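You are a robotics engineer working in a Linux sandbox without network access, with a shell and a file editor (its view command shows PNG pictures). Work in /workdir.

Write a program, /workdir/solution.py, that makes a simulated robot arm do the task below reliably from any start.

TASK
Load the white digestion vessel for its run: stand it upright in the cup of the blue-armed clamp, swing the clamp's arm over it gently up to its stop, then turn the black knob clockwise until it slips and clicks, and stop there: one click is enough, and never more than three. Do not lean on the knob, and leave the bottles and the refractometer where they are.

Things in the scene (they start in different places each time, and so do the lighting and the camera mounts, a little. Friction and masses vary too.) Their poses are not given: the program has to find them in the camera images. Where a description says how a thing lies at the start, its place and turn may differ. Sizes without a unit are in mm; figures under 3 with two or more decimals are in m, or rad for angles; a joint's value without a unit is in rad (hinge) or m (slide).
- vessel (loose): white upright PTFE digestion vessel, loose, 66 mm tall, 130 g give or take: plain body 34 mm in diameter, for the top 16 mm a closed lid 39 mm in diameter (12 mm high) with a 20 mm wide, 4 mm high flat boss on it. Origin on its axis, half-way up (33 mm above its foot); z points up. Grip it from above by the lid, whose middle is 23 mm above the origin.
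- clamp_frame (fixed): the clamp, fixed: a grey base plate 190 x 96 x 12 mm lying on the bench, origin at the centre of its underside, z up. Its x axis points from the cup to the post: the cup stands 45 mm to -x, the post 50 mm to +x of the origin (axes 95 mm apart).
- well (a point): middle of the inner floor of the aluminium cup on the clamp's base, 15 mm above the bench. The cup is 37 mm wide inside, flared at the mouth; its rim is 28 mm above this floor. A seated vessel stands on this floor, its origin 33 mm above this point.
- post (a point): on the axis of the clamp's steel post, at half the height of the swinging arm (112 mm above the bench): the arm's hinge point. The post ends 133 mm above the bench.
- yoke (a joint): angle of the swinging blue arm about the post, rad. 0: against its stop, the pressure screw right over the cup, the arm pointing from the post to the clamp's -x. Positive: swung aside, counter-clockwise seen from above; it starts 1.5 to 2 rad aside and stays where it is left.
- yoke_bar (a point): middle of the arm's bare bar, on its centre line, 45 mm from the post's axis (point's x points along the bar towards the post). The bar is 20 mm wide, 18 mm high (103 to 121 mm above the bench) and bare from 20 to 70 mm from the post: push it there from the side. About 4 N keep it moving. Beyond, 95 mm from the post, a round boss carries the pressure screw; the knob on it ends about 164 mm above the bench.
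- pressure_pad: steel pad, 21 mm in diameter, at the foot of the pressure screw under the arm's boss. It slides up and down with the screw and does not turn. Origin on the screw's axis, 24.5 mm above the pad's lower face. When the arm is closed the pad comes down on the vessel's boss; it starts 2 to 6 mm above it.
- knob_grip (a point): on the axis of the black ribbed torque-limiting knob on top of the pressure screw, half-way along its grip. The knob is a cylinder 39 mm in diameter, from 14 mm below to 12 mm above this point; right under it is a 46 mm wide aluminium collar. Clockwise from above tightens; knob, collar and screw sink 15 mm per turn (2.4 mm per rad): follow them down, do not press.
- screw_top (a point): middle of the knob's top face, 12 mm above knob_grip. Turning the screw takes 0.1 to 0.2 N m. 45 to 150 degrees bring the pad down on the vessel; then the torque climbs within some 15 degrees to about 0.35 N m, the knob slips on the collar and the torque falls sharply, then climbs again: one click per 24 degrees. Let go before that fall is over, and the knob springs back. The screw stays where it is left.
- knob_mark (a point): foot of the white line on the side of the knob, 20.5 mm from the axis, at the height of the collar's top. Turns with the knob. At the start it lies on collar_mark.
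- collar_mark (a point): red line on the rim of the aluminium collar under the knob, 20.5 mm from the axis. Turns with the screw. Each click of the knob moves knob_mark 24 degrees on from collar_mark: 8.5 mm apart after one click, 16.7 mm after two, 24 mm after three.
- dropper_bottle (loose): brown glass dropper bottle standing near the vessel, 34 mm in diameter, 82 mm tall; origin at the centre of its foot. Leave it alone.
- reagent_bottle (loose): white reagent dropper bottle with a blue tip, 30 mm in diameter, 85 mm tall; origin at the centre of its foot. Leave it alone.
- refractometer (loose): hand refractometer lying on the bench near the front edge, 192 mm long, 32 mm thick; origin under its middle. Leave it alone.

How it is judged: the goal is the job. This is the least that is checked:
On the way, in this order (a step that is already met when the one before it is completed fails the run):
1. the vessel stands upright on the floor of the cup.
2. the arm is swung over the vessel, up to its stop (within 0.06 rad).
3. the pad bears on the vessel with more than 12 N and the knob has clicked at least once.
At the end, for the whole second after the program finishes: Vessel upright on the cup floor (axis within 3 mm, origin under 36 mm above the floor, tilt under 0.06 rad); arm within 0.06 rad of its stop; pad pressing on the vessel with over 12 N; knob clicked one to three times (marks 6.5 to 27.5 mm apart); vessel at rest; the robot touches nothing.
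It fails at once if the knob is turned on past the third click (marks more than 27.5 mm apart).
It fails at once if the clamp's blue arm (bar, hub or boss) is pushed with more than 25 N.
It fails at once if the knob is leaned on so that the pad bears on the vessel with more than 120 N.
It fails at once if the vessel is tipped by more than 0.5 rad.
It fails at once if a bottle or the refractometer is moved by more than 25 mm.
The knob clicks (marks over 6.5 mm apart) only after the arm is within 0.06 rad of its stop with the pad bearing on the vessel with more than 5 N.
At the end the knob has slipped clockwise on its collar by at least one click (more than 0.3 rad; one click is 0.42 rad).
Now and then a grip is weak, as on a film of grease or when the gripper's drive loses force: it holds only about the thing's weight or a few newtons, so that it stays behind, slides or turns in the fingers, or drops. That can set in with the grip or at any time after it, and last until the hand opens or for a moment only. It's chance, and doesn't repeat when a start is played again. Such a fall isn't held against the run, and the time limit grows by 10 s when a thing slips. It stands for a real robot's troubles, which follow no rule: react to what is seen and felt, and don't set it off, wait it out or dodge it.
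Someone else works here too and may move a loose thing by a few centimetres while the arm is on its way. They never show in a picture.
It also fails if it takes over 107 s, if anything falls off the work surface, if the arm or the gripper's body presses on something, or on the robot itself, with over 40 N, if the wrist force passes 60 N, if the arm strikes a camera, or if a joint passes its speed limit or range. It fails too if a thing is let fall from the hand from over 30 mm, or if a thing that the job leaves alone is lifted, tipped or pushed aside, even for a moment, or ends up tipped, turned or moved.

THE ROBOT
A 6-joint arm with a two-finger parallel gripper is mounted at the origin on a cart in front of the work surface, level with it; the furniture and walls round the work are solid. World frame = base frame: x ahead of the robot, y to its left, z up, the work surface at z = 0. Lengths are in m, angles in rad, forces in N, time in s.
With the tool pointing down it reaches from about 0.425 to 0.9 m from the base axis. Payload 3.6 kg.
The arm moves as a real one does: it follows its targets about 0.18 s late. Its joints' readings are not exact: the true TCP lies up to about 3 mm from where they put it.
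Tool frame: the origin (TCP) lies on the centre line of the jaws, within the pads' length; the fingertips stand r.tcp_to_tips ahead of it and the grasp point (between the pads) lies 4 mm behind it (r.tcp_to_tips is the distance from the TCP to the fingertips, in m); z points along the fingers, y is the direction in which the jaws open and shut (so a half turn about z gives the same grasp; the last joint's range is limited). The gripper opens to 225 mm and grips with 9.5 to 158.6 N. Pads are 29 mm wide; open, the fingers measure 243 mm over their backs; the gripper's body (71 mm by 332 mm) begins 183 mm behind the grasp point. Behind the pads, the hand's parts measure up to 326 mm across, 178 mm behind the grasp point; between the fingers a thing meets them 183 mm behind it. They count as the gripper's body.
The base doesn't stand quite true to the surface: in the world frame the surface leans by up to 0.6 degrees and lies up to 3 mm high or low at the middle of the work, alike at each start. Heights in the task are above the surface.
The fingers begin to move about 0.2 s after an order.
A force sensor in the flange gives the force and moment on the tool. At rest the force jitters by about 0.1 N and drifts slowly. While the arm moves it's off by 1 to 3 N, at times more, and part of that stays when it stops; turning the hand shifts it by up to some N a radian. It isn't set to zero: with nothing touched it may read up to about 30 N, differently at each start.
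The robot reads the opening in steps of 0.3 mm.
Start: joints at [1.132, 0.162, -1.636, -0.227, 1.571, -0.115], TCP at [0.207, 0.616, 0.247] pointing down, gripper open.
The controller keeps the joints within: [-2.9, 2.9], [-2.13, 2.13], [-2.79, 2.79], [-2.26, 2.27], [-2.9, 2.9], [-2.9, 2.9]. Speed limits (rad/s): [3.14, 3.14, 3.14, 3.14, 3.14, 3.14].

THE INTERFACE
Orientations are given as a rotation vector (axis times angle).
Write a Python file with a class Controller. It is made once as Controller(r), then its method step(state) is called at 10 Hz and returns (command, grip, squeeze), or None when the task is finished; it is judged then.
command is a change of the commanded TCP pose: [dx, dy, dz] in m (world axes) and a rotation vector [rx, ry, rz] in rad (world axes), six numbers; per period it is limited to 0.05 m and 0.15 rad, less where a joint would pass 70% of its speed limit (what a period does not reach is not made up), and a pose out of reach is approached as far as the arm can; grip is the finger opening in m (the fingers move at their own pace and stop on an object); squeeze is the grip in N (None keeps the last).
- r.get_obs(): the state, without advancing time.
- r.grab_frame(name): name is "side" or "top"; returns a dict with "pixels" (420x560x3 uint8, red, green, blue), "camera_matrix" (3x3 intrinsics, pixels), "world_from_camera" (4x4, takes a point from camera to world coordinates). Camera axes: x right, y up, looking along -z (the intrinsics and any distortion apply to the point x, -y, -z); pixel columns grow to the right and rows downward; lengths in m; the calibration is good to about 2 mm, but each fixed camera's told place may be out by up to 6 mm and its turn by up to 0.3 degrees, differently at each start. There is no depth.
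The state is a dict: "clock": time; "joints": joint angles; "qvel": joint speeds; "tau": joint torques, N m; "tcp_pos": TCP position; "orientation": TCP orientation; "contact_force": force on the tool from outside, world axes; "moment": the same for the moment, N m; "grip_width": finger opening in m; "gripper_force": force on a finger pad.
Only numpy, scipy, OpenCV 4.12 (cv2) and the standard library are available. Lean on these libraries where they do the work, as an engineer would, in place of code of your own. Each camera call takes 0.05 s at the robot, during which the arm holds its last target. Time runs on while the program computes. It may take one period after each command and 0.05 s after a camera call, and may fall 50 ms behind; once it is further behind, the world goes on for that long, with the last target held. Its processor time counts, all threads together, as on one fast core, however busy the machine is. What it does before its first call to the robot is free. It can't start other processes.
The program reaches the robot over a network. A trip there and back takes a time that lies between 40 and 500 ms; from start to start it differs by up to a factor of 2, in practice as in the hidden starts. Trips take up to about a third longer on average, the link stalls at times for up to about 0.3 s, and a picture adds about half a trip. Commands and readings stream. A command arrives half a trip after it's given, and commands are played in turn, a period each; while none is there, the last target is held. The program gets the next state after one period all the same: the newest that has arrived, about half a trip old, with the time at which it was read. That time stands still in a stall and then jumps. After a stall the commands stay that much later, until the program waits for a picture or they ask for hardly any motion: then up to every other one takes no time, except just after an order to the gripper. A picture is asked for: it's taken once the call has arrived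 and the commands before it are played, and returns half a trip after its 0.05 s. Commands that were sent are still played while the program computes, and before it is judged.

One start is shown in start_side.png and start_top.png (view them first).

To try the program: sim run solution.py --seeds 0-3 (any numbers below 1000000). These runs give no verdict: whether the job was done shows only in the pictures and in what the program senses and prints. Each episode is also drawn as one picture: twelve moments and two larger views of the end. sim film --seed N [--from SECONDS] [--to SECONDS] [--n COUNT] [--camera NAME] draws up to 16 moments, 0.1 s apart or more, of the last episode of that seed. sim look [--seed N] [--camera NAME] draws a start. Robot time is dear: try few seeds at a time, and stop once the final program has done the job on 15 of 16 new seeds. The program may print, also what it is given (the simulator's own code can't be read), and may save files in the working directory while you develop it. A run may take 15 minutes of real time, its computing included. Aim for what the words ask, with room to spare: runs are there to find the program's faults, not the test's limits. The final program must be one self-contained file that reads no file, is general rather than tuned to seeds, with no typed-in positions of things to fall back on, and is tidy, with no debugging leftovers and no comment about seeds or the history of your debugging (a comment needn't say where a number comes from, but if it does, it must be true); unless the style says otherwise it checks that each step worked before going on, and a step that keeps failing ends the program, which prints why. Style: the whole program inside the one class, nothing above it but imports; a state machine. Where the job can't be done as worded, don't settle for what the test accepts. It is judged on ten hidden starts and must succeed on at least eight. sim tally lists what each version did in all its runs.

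View /workdir/start_side.png

View /workdir/start_top.png

```bash
cd /workdir; ls -la; sim --help; sim run --help; sim look --help; sim film --help; nproc; python3 -c "import cv2,scipy,numpy;print(cv2.__version__,scipy.__version__,numpy.__version__)"
```

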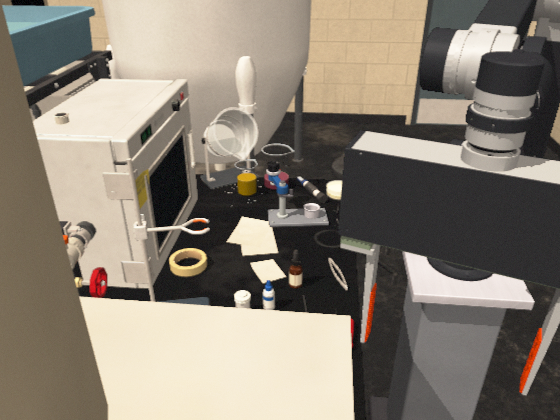

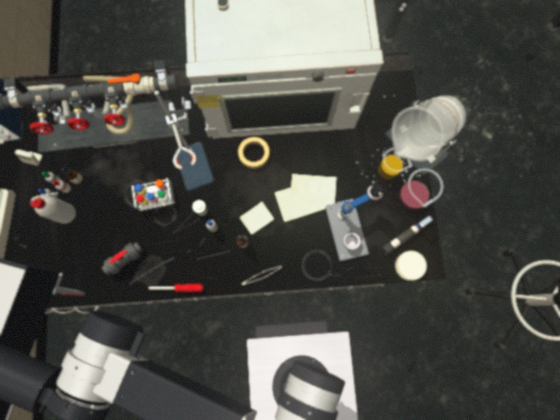

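```text
total 752
drwxr-xr-x  3 agent agent   4096 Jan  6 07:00 .
drwxr-xr-x 23 root  root    4096 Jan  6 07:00 ..
drwxr-xr-x  2 agent agent   4096 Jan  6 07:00 pics
-rw-r--r--  1 agent agent 368676 Jan  1  1970 start_side.png
-rw-r--r--  1 agent agent 382684 Jan  1  1970 start_top.png
usage: sim [-h] {run,look,film,tally} ...

positional arguments:
  {run,look,film,tally}

options:
  -h, --help            show this help message and exit
usage: sim run [-h] [--seeds SEEDS] [--film] program

positional arguments:
  program

options:
  -h, --help     show this help message and exit
  --seeds SEEDS
  --film
usage: sim look [-h] [--seed SEED] [--camera CAMERA]

options:
  -h, --help       show this help message and exit
  --seed SEED
  --camera CAMERA
usage: sim film [-h] [--seed SEED] [--from START] [--to STOP] [--n N]
                [--camera CAMERA]

options:
  -h, --help       show this help message and exit
  --seed SEED
  --from START
  --to STOP
  --n N
  --camera CAMERA
4
4.12.0 1.16.1 2.3.5
```

```bash
cd /workdir; mkdir -p dev data; cat > dev/probe.py <<'E'
import numpy as np, pickle, time, os
class Controller:
    def __init__(s,r):
        s.r=r; s.n=0
        print([a for a in dir(r) if not a.startswith('_')], r.tcp_to_tips)
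    def step(s,st):
        if s.n==0:
            d={k:[s.r.grab_frame(k) for i in range(2)] for k in('side','top')}
            d['st']=st
            n=len([f for f in os.listdir('/workdir/data') if f.startswith('p')])
            pickle.dump(d,open(f'/workdir/data/p{n}_{int(time.time()*1000)%100000}.pkl','wb'))
            np.set_printoptions(precision=4,suppress=True)
            print(st)
            for k in('side','top'): print({a:b for a,b in d[k][0].items() if a!='pixels'})
            print(s.r.get_obs()['clock'])
        return None
E
time sim run dev/probe.py --seeds 0-1; ls data pics; sim look --seed 2; sim tally
```

```text
seed 0: ran (2.18 s)
  peaks (forces smoothed over 0.04 s; joint_speed as a share of its limit): {'wrist_N': 0.28, 'joint_speed': 0.0}
  printed:
    ['Unreachable', 'get_obs', 'grab_frame', 'tcp_to_tips'] 0.008
    {'clock': 0.0, 'joints': array([ 1.1317,  0.1618, -1.6363, -0.2264,  1.5708, -0.1154]), 'qvel': array([ 0.0009, -0.0007, -0.0013, -0.0005, -0.0012,  0.0003]), 'tau': array([ -0.3182, -59.3187,  45.996 , -11.0984,  -0.0197,   0.0027]), 'tcp_pos': array([0.2067, 0.616 , 0.2461]), 'orientation': array([ 2.5501,  1.8341, -0.0012]), 'contact_force': array([  6.8455,  13.2329, -22.17  ]), 'moment': array([ 0.3264, -0.4093, -0.142 ]), 'gripper_force': 0.0, 'grip_width': 0.224924}
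    {'camera_matrix': array([[484.8669,   0.    , 273.0367],
           [  0.    , 484.8669, 214.6751],
           [  0.    ,   0.    ,   1.    ]]), 'world_from_camera': array([[-0.9938,  0.0534, -0.0972,  0.3823],
           [-0.1108, -0.5131,  0.8512,  1.1649],
           [-0.0044,  0.8567,  0.5158,  0.8067],
           [ 0.    ,  0.    ,  0.    ,  1.    ]])}
    {'camera_matrix': array([[433.6077,   0.    , 276.9432],
           [  0.    , 433.6077, 213.7663],
           [  0.    ,   0.    ,   1.    ]]), 'world_from_camera': array([[-0.0043,  0.9787, -0.2051,  0.2616],
           [-1.    , -0.0034,  0.0047,  0.0664],
           [ 0.004 ,  0.2051,  0.9787,  1.407 ],
           [ 0.    ,  0.    ,  0.    ,  1.    ]])}
    0.8167
seed 1: ran (2.45 s)
  peaks (forces smoothed over 0.04 s; joint_speed as a share of its limit): {'wrist_N': 0.28, 'joint_speed': 0.0}
  printed:
    ['Unreachable', 'get_obs', 'grab_frame', 'tcp_to_tips'] 0.008
    {'clock': 0.0, 'joints': array([ 1.1317,  0.1619, -1.6363, -0.2264,  1.5708, -0.1153]), 'qvel': array([-0.0002,  0.0001, -0.001 ,  0.0002,  0.0021,  0.0018]), 'tau': array([ -0.3168, -59.3269,  45.9991, -11.0975,  -0.0128,   0.006 ]), 'tcp_pos': array([0.2067, 0.616 , 0.246 ]), 'orientation': array([ 2.5501,  1.8341, -0.0013]), 'contact_force': array([  1.9915, -12.5613,  -5.7154]), 'moment': array([-0.1266,  0.0554, -0.144 ]), 'gripper_force': 0.0, 'grip_width': 0.224924}
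    {'camera_matrix': array([[484.8669,   0.    , 273.0367],
           [  0.    , 484.8669, 214.6751],
           [  0.    ,   0.    ,   1.    ]]), 'world_from_camera': array([[-0.9955,  0.0503, -0.0798,  0.4   ],
           [-0.0944, -0.5277,  0.8442,  1.1699],
           [ 0.0003,  0.8479,  0.5301,  0.8297],
           [ 0.    ,  0.    ,  0.    ,  1.    ]])}
    {'camera_matrix': array([[433.6077,   0.    , 276.9432],
           [  0.    , 433.6077, 213.7663],
           [  0.    ,   0.    ,   1.    ]]), 'world_from_camera': array([[-0.019 ,  0.9833, -0.1811,  0.2613],
           [-0.9998, -0.0175,  0.0095,  0.0557],
           [ 0.0062,  0.1812,  0.9834,  1.4026],
           [ 0.    ,  0.    ,  0.    ,  1.    ]])}
    1.075
2 run
data:
p0_60787.pkl
p1_60861.pkl

pics:
picture: /workdir/pics/look_1.png
version 1, dev/probe.py: 2 runs, on seeds 0-1; peak wrist force 0 N, highest fall 0 mm, largest shift of a thing to be left alone 0 mm
The program as it stands hasn't run.

real	0m15.425s
user	0m0.056s
sys	0m0.008s
```

View /workdir/pics/look_1.png

```bash
cd /workdir; cat > dev/v.py <<'E'
import pickle,cv2,numpy as np,glob
fs=sorted(glob.glob('data/p*.pkl'))
rows=[]
for f in fs[:2]:
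    d=pickle.load(open(f,'rb'))
    a=d['side'][0]['pixels'][140:340,170:400]; b=d['top'][0]['pixels'][130:330,170:430]
    rows.append(cv2.resize(np.hstack([a,b]),None,fx=4,fy=4,interpolation=cv2.INTER_CUBIC))
    print(np.std(d['top'][0]['pixels'].astype(float)-d['top'][1]['pixels']))
cv2.imwrite('v.png',np.vstack(rows)[...,::-1])
E
python3 dev/v.py; python3 -c "
import cv2;print(cv2.imread('pics/look_1.png').shape)"
```

View /workdir/v.png

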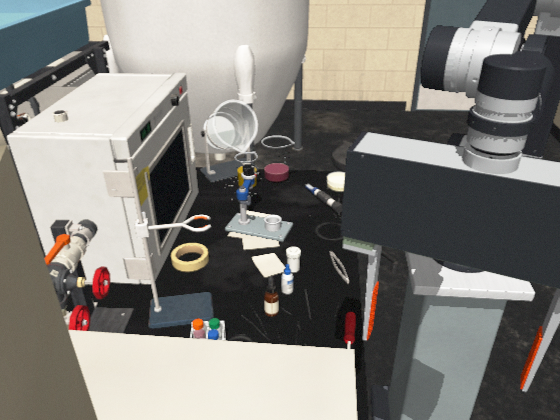

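```text
3.289100409119449
3.454072754092077
(420, 560, 3)
```

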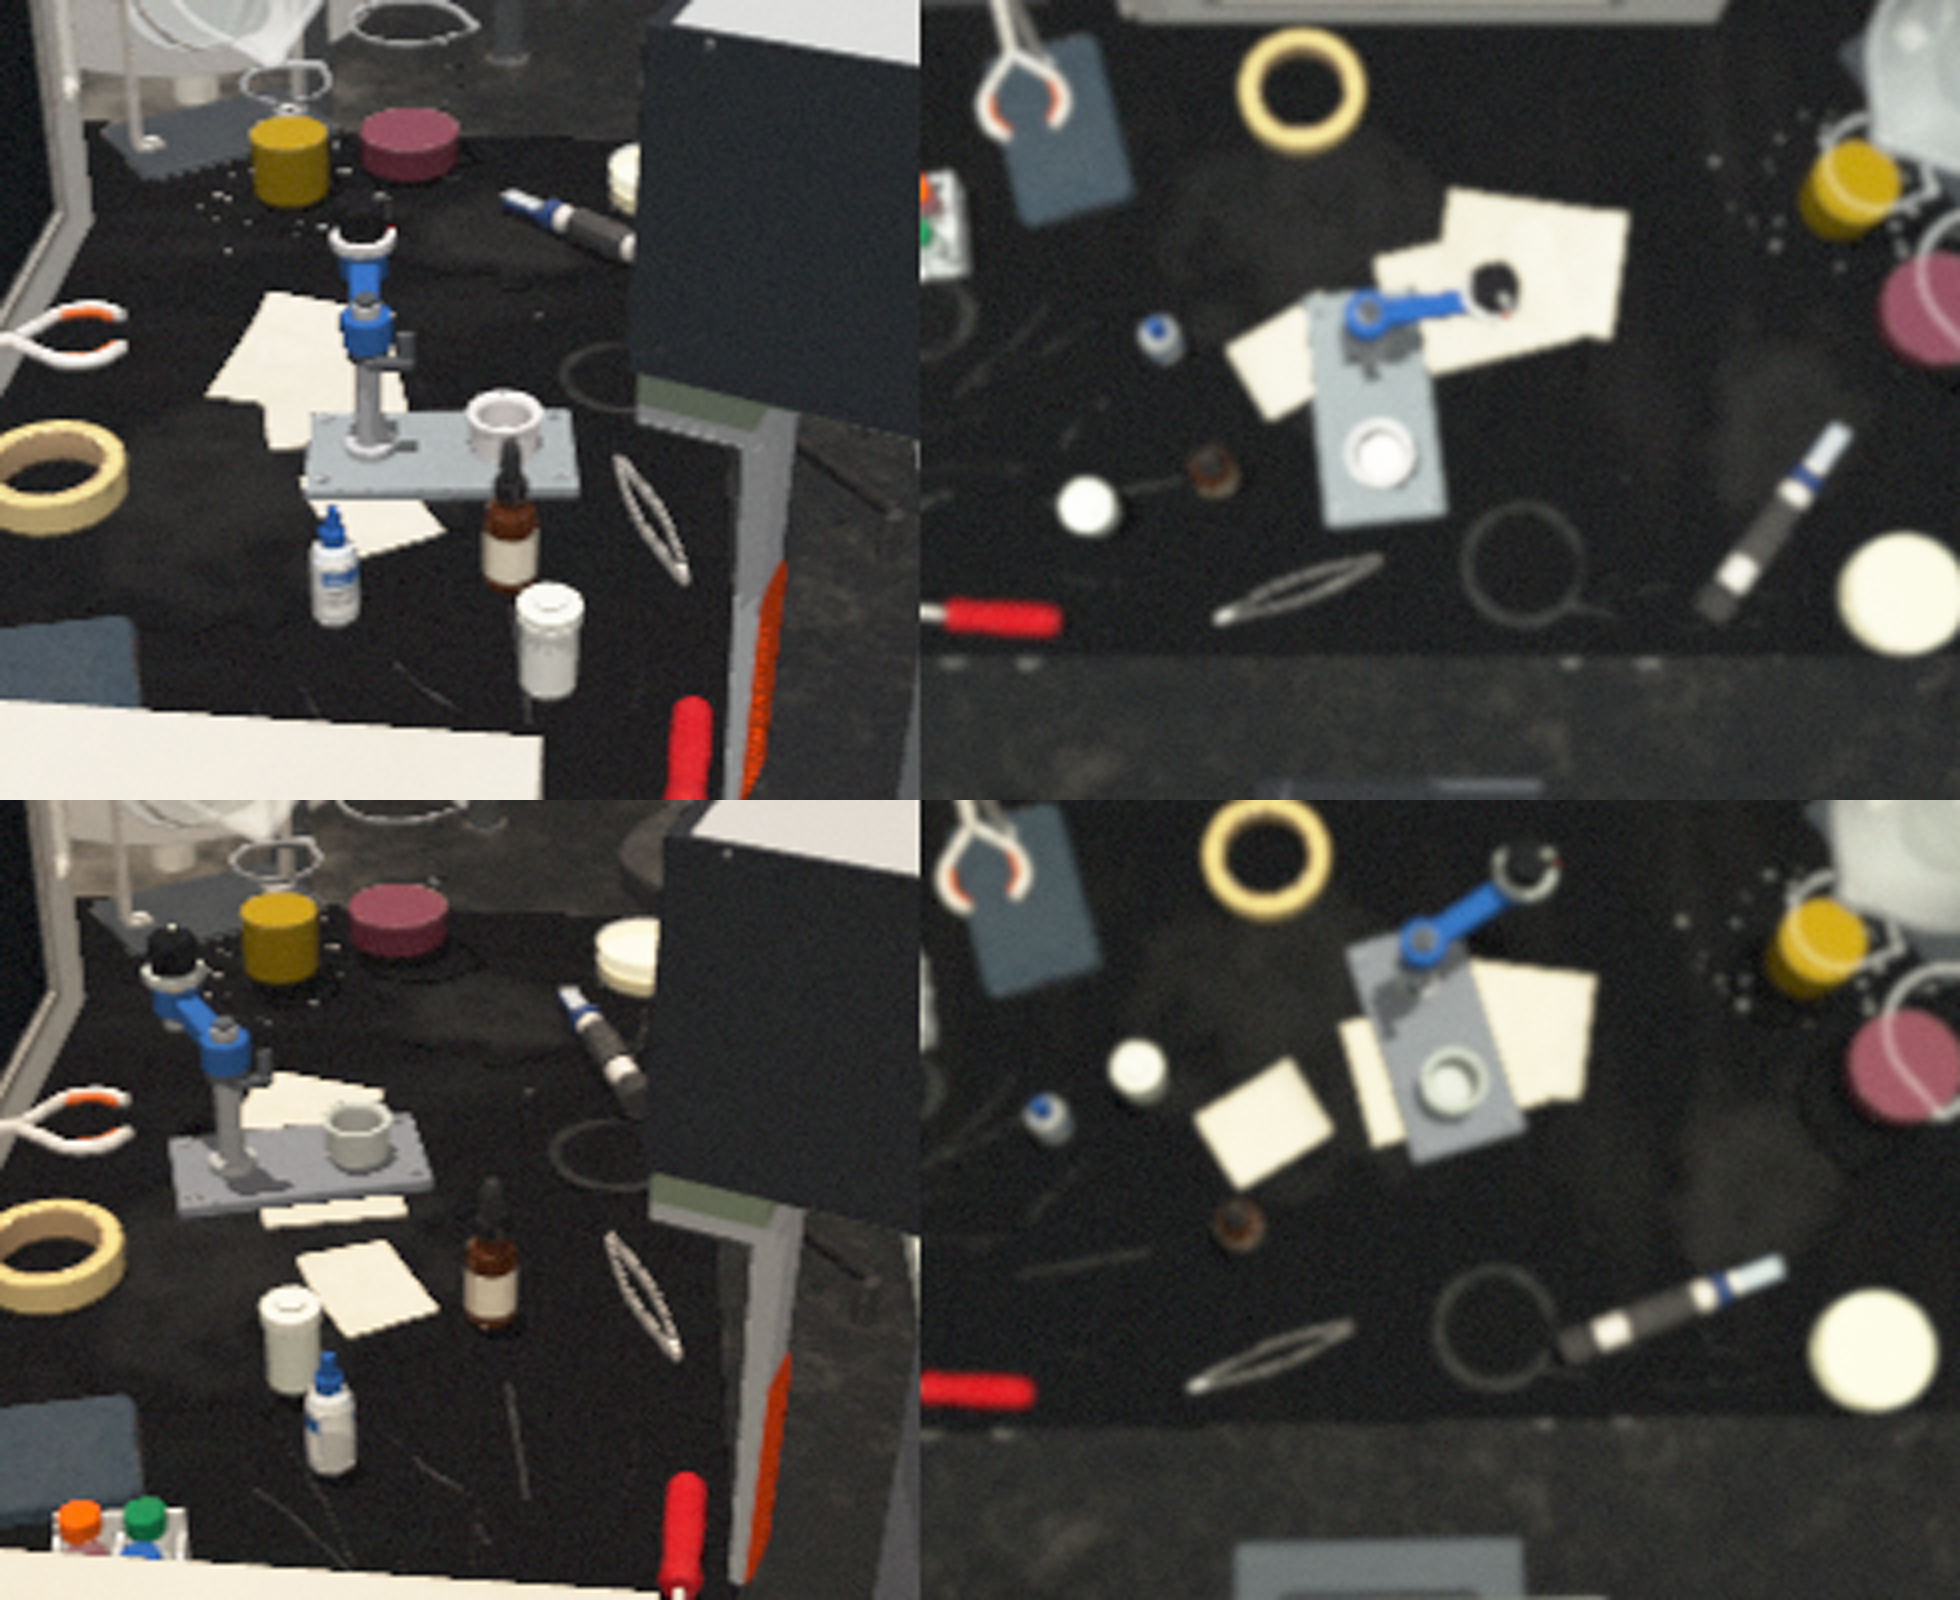

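```bash
cd /workdir; cat > dev/probe.py <<'E'
import numpy as np, pickle, time, os
class Controller:
    def __init__(s,r):
        s.r=r
    def step(s,st):
        d={k:[s.r.grab_frame(k)] for k in('side','top')}
        d['st']=st
        n='%08d'%(abs(d['top'][0]['world_from_camera'][0,3])*1e8)
        pickle.dump(d,open(f'/workdir/data/q{n}.pkl','wb'))
        print(n, s.r.get_obs()['clock'])
        return None
E
sim run dev/probe.py --seeds 2-21 > o.txt; grep -v peaks o.txt | tr '\n' ' '
python3 - <<'E'
import re,os,glob
t=open('o.txt').read()
for s,n in re.findall(r'seed (\d+): ran.*?printed:\s+(\d+)',t,re.S): os.rename(f'data/q{n}.pkl',f'data/s{int(s):03d}.pkl')
for f in glob.glob('data/p*'): os.rename(f,'data/s00%s.pkl'%f[6])
E
cat > dev/v.py <<'E'
import pickle,cv2,numpy as np,glob
fs=sorted(glob.glob('data/s*.pkl'))[2:]
for cam,sl in (('side',np.s_[140:360,160:400]),('top',np.s_[120:320,150:430])):
    ims=[cv2.resize(pickle.load(open(f,'rb'))[cam][0]['pixels'][sl],None,fx=1.6,fy=1.6,interpolation=cv2.INTER_CUBIC) for f in fs]
    cv2.imwrite(f'v_{cam}.png',np.vstack([np.hstack(ims[i:i+5]) for i in range(0,20,5)])[...,::-1])
E
python3 dev/v.py
```

View /workdir/v_side.png

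View /workdir/v_top.png

```text
seed 2: ran (1.95 s)   printed:     24780768 0.5583 seed 3: ran (1.84 s)   printed:     26302245 0.4583 seed 4: ran (1.98 s)   printed:     26350204 0.6 seed 5: ran (1.86 s)   printed:     23812947 0.5 seed 6: ran (1.74 s)   printed:     24591574 0.3917 seed 7: ran (1.75 s)   printed:     26263271 0.3917 seed 8: ran (1.87 s)   printed:     23694472 0.5083 seed 9: ran (1.98 s)   printed:     23571188 0.6 seed 10: ran (1.84 s)   printed:     25076702 0.4583 seed 11: ran (1.98 s)   printed:     23884899 0.55 seed 12: ran (1.89 s)   printed:     24273967 0.5 seed 13: ran (1.95 s)   printed:     26174909 0.525 seed 14: ran (1.77 s)   printed:     23767730 0.4167 seed 15: ran (1.87 s)   printed:     24143442 0.4917 seed 16: ran (1.94 s)   printed:     23559967 0.55 seed 17: ran (1.73 s)   printed:     25858160 0.3833 seed 18: ran (1.74 s)   printed:     23261428 0.3917 seed 19: ran (1.85 s)   printed:     24314929 0.4917 seed 20: ran (1.75 s)   printed:     26813907 0.4 seed 21: ran (1.77 s)   printed:     26076423 0.4167 20 run
```

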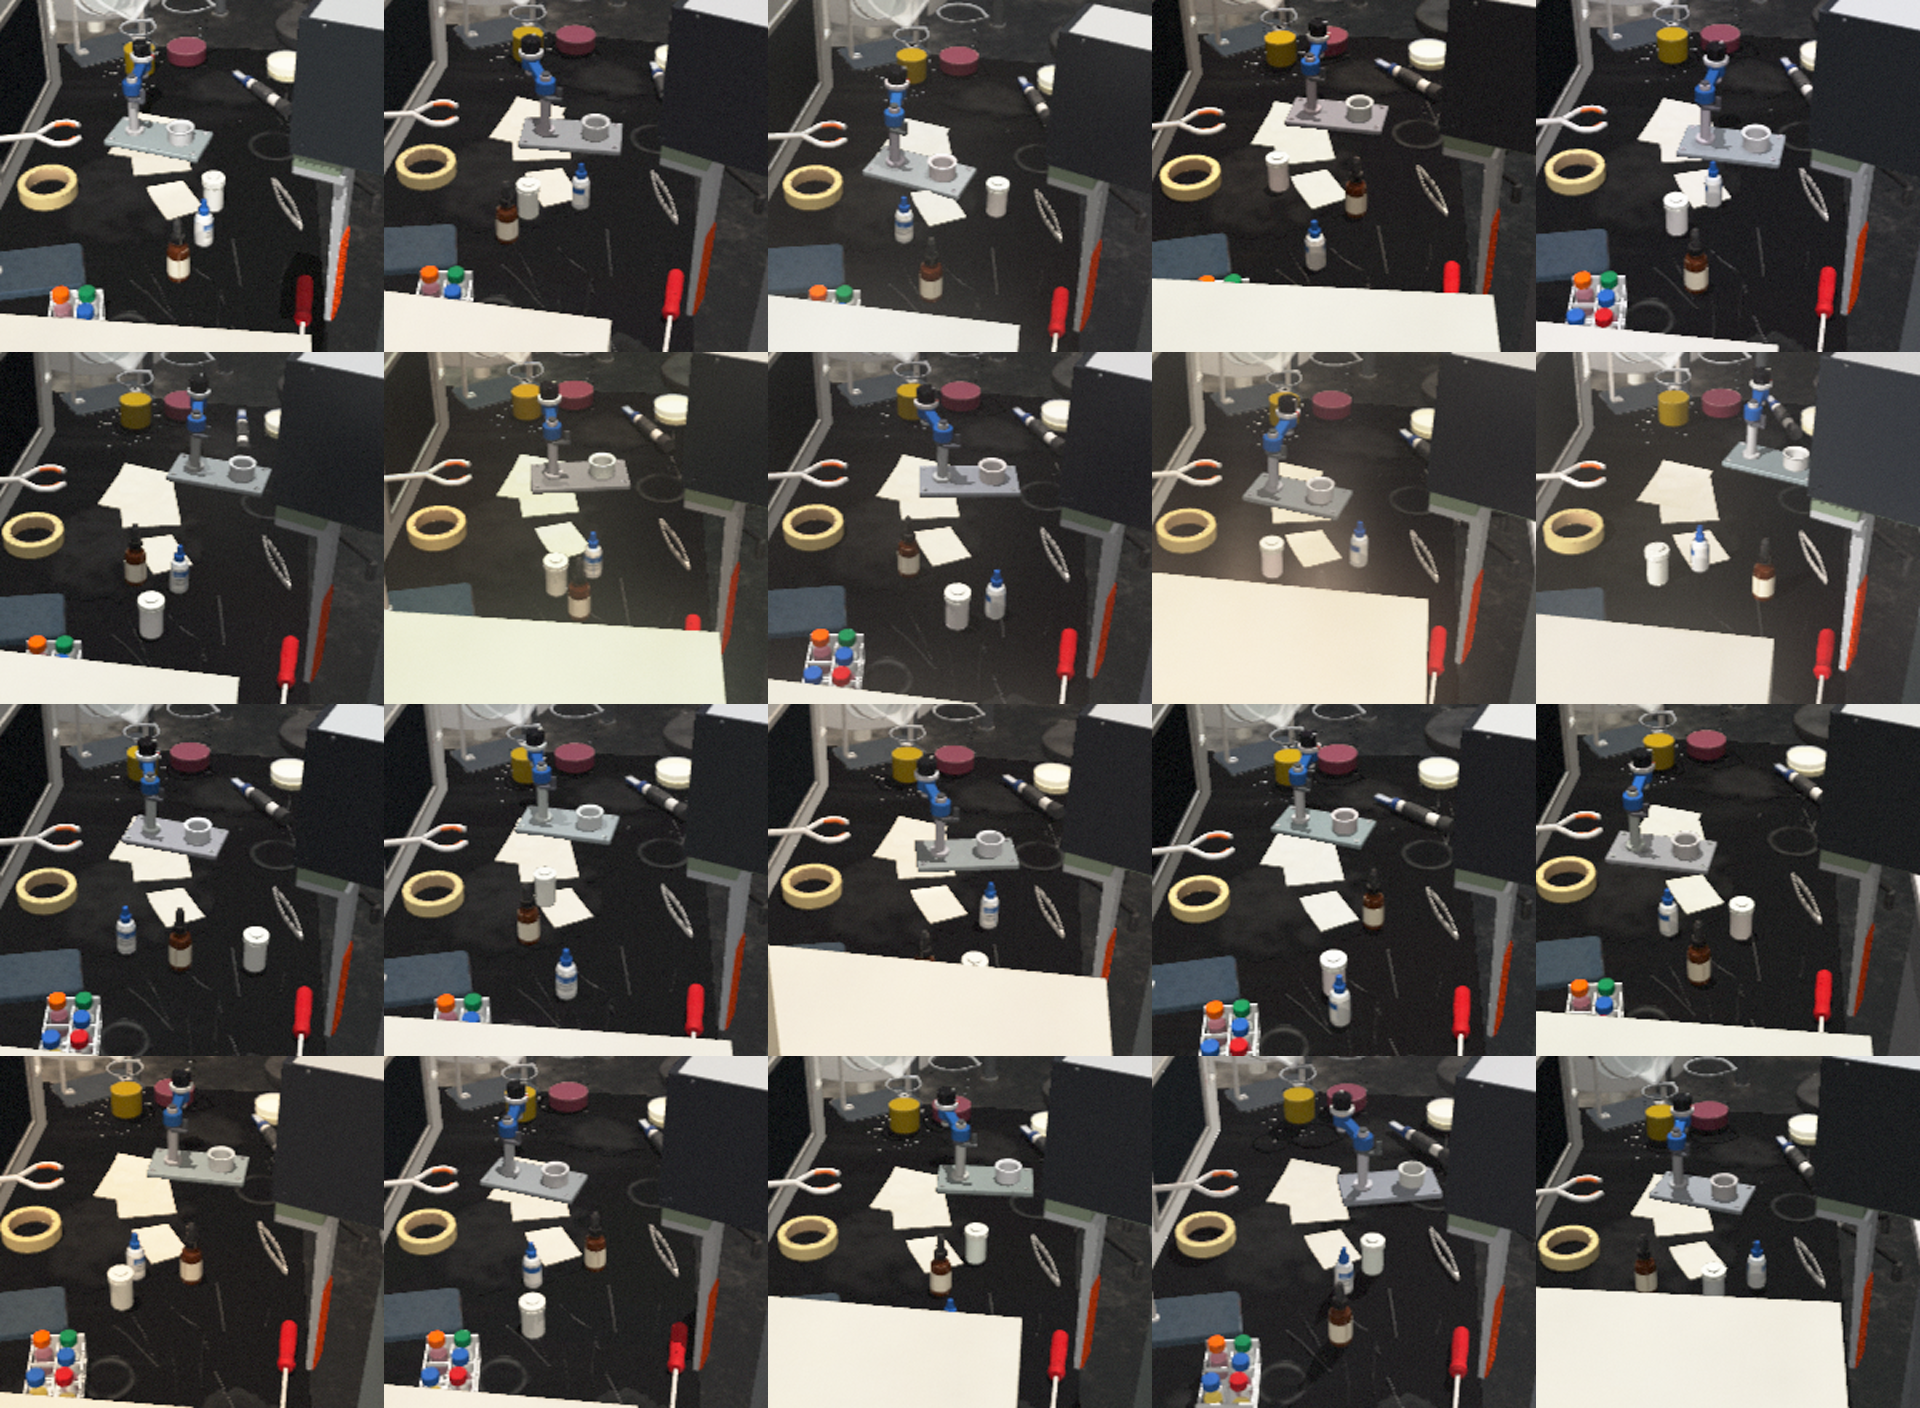

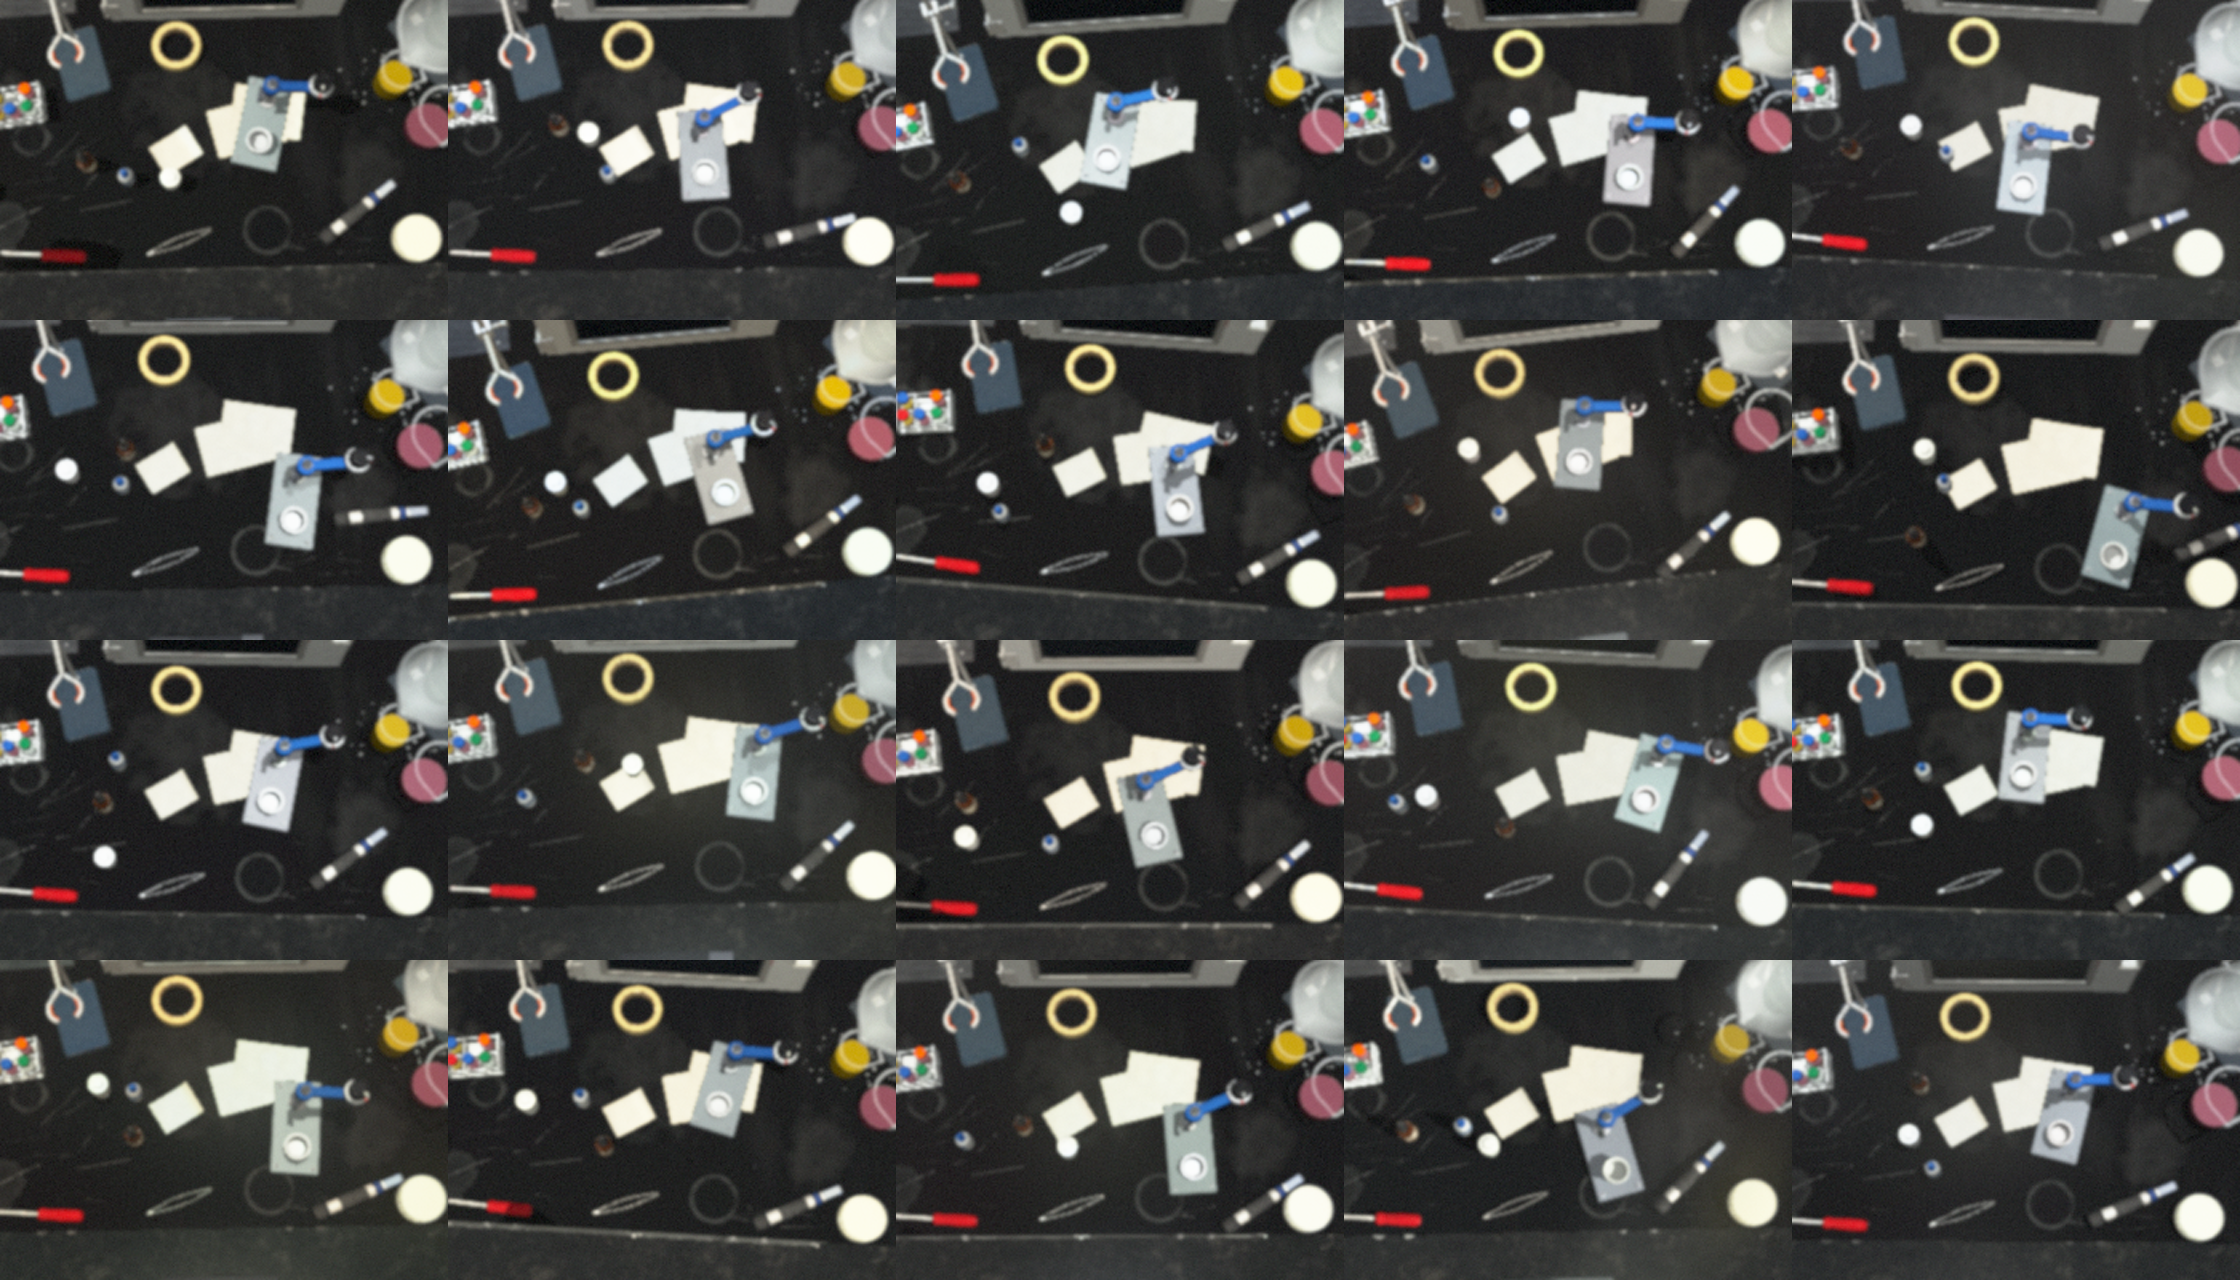

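```bash
cd /workdir; cat > dev/u.py <<'E'
import pickle,cv2,numpy as np,glob
np.set_printoptions(precision=4,suppress=True,linewidth=160)
def load(s): return pickle.load(open(f'/workdir/data/s{s:03d}.pkl','rb'))
def ray(f,u,v):
    K=f['camera_matrix'];T=f['world_from_camera']
    d=T[:3,:3]@np.array([(u-K[0,2])/K[0,0],-(v-K[1,2])/K[1,1],-1]);return T[:3,3],d/np.linalg.norm(d)
def tri(f1,p1,f2,p2):
    o1,d1=ray(f1,*p1);o2,d2=ray(f2,*p2)
    t=np.linalg.lstsq(np.c_[d1,-d2],o2-o1,rcond=None)[0]
    return (o1+t[0]*d1+o2+t[1]*d2)/2,np.linalg.norm(o1+t[0]*d1-o2-t[1]*d2)
E
python3 - <<'E'
import sys;sys.path.insert(0,'dev')
from u import *
d=load(12)
cv2.imwrite('v.png',cv2.resize(np.vstack([d['side'][0]['pixels'],d['top'][0]['pixels']]),None,fx=2.5,fy=2.5,interpolation=cv2.INTER_CUBIC)[...,::-1])
ims=[]
for s in (13,19,3,20,6,2):
    d=load(s); ims.append(cv2.resize(d['top'][0]['pixels'][180:260,205:285],None,fx=8,fy=8,interpolation=cv2.INTER_CUBIC))
cv2.imwrite('v2.png',np.vstack([np.hstack(ims[:3]),np.hstack(ims[3:])])[...,::-1])
E
```

View /workdir/v.png

View /workdir/v2.png

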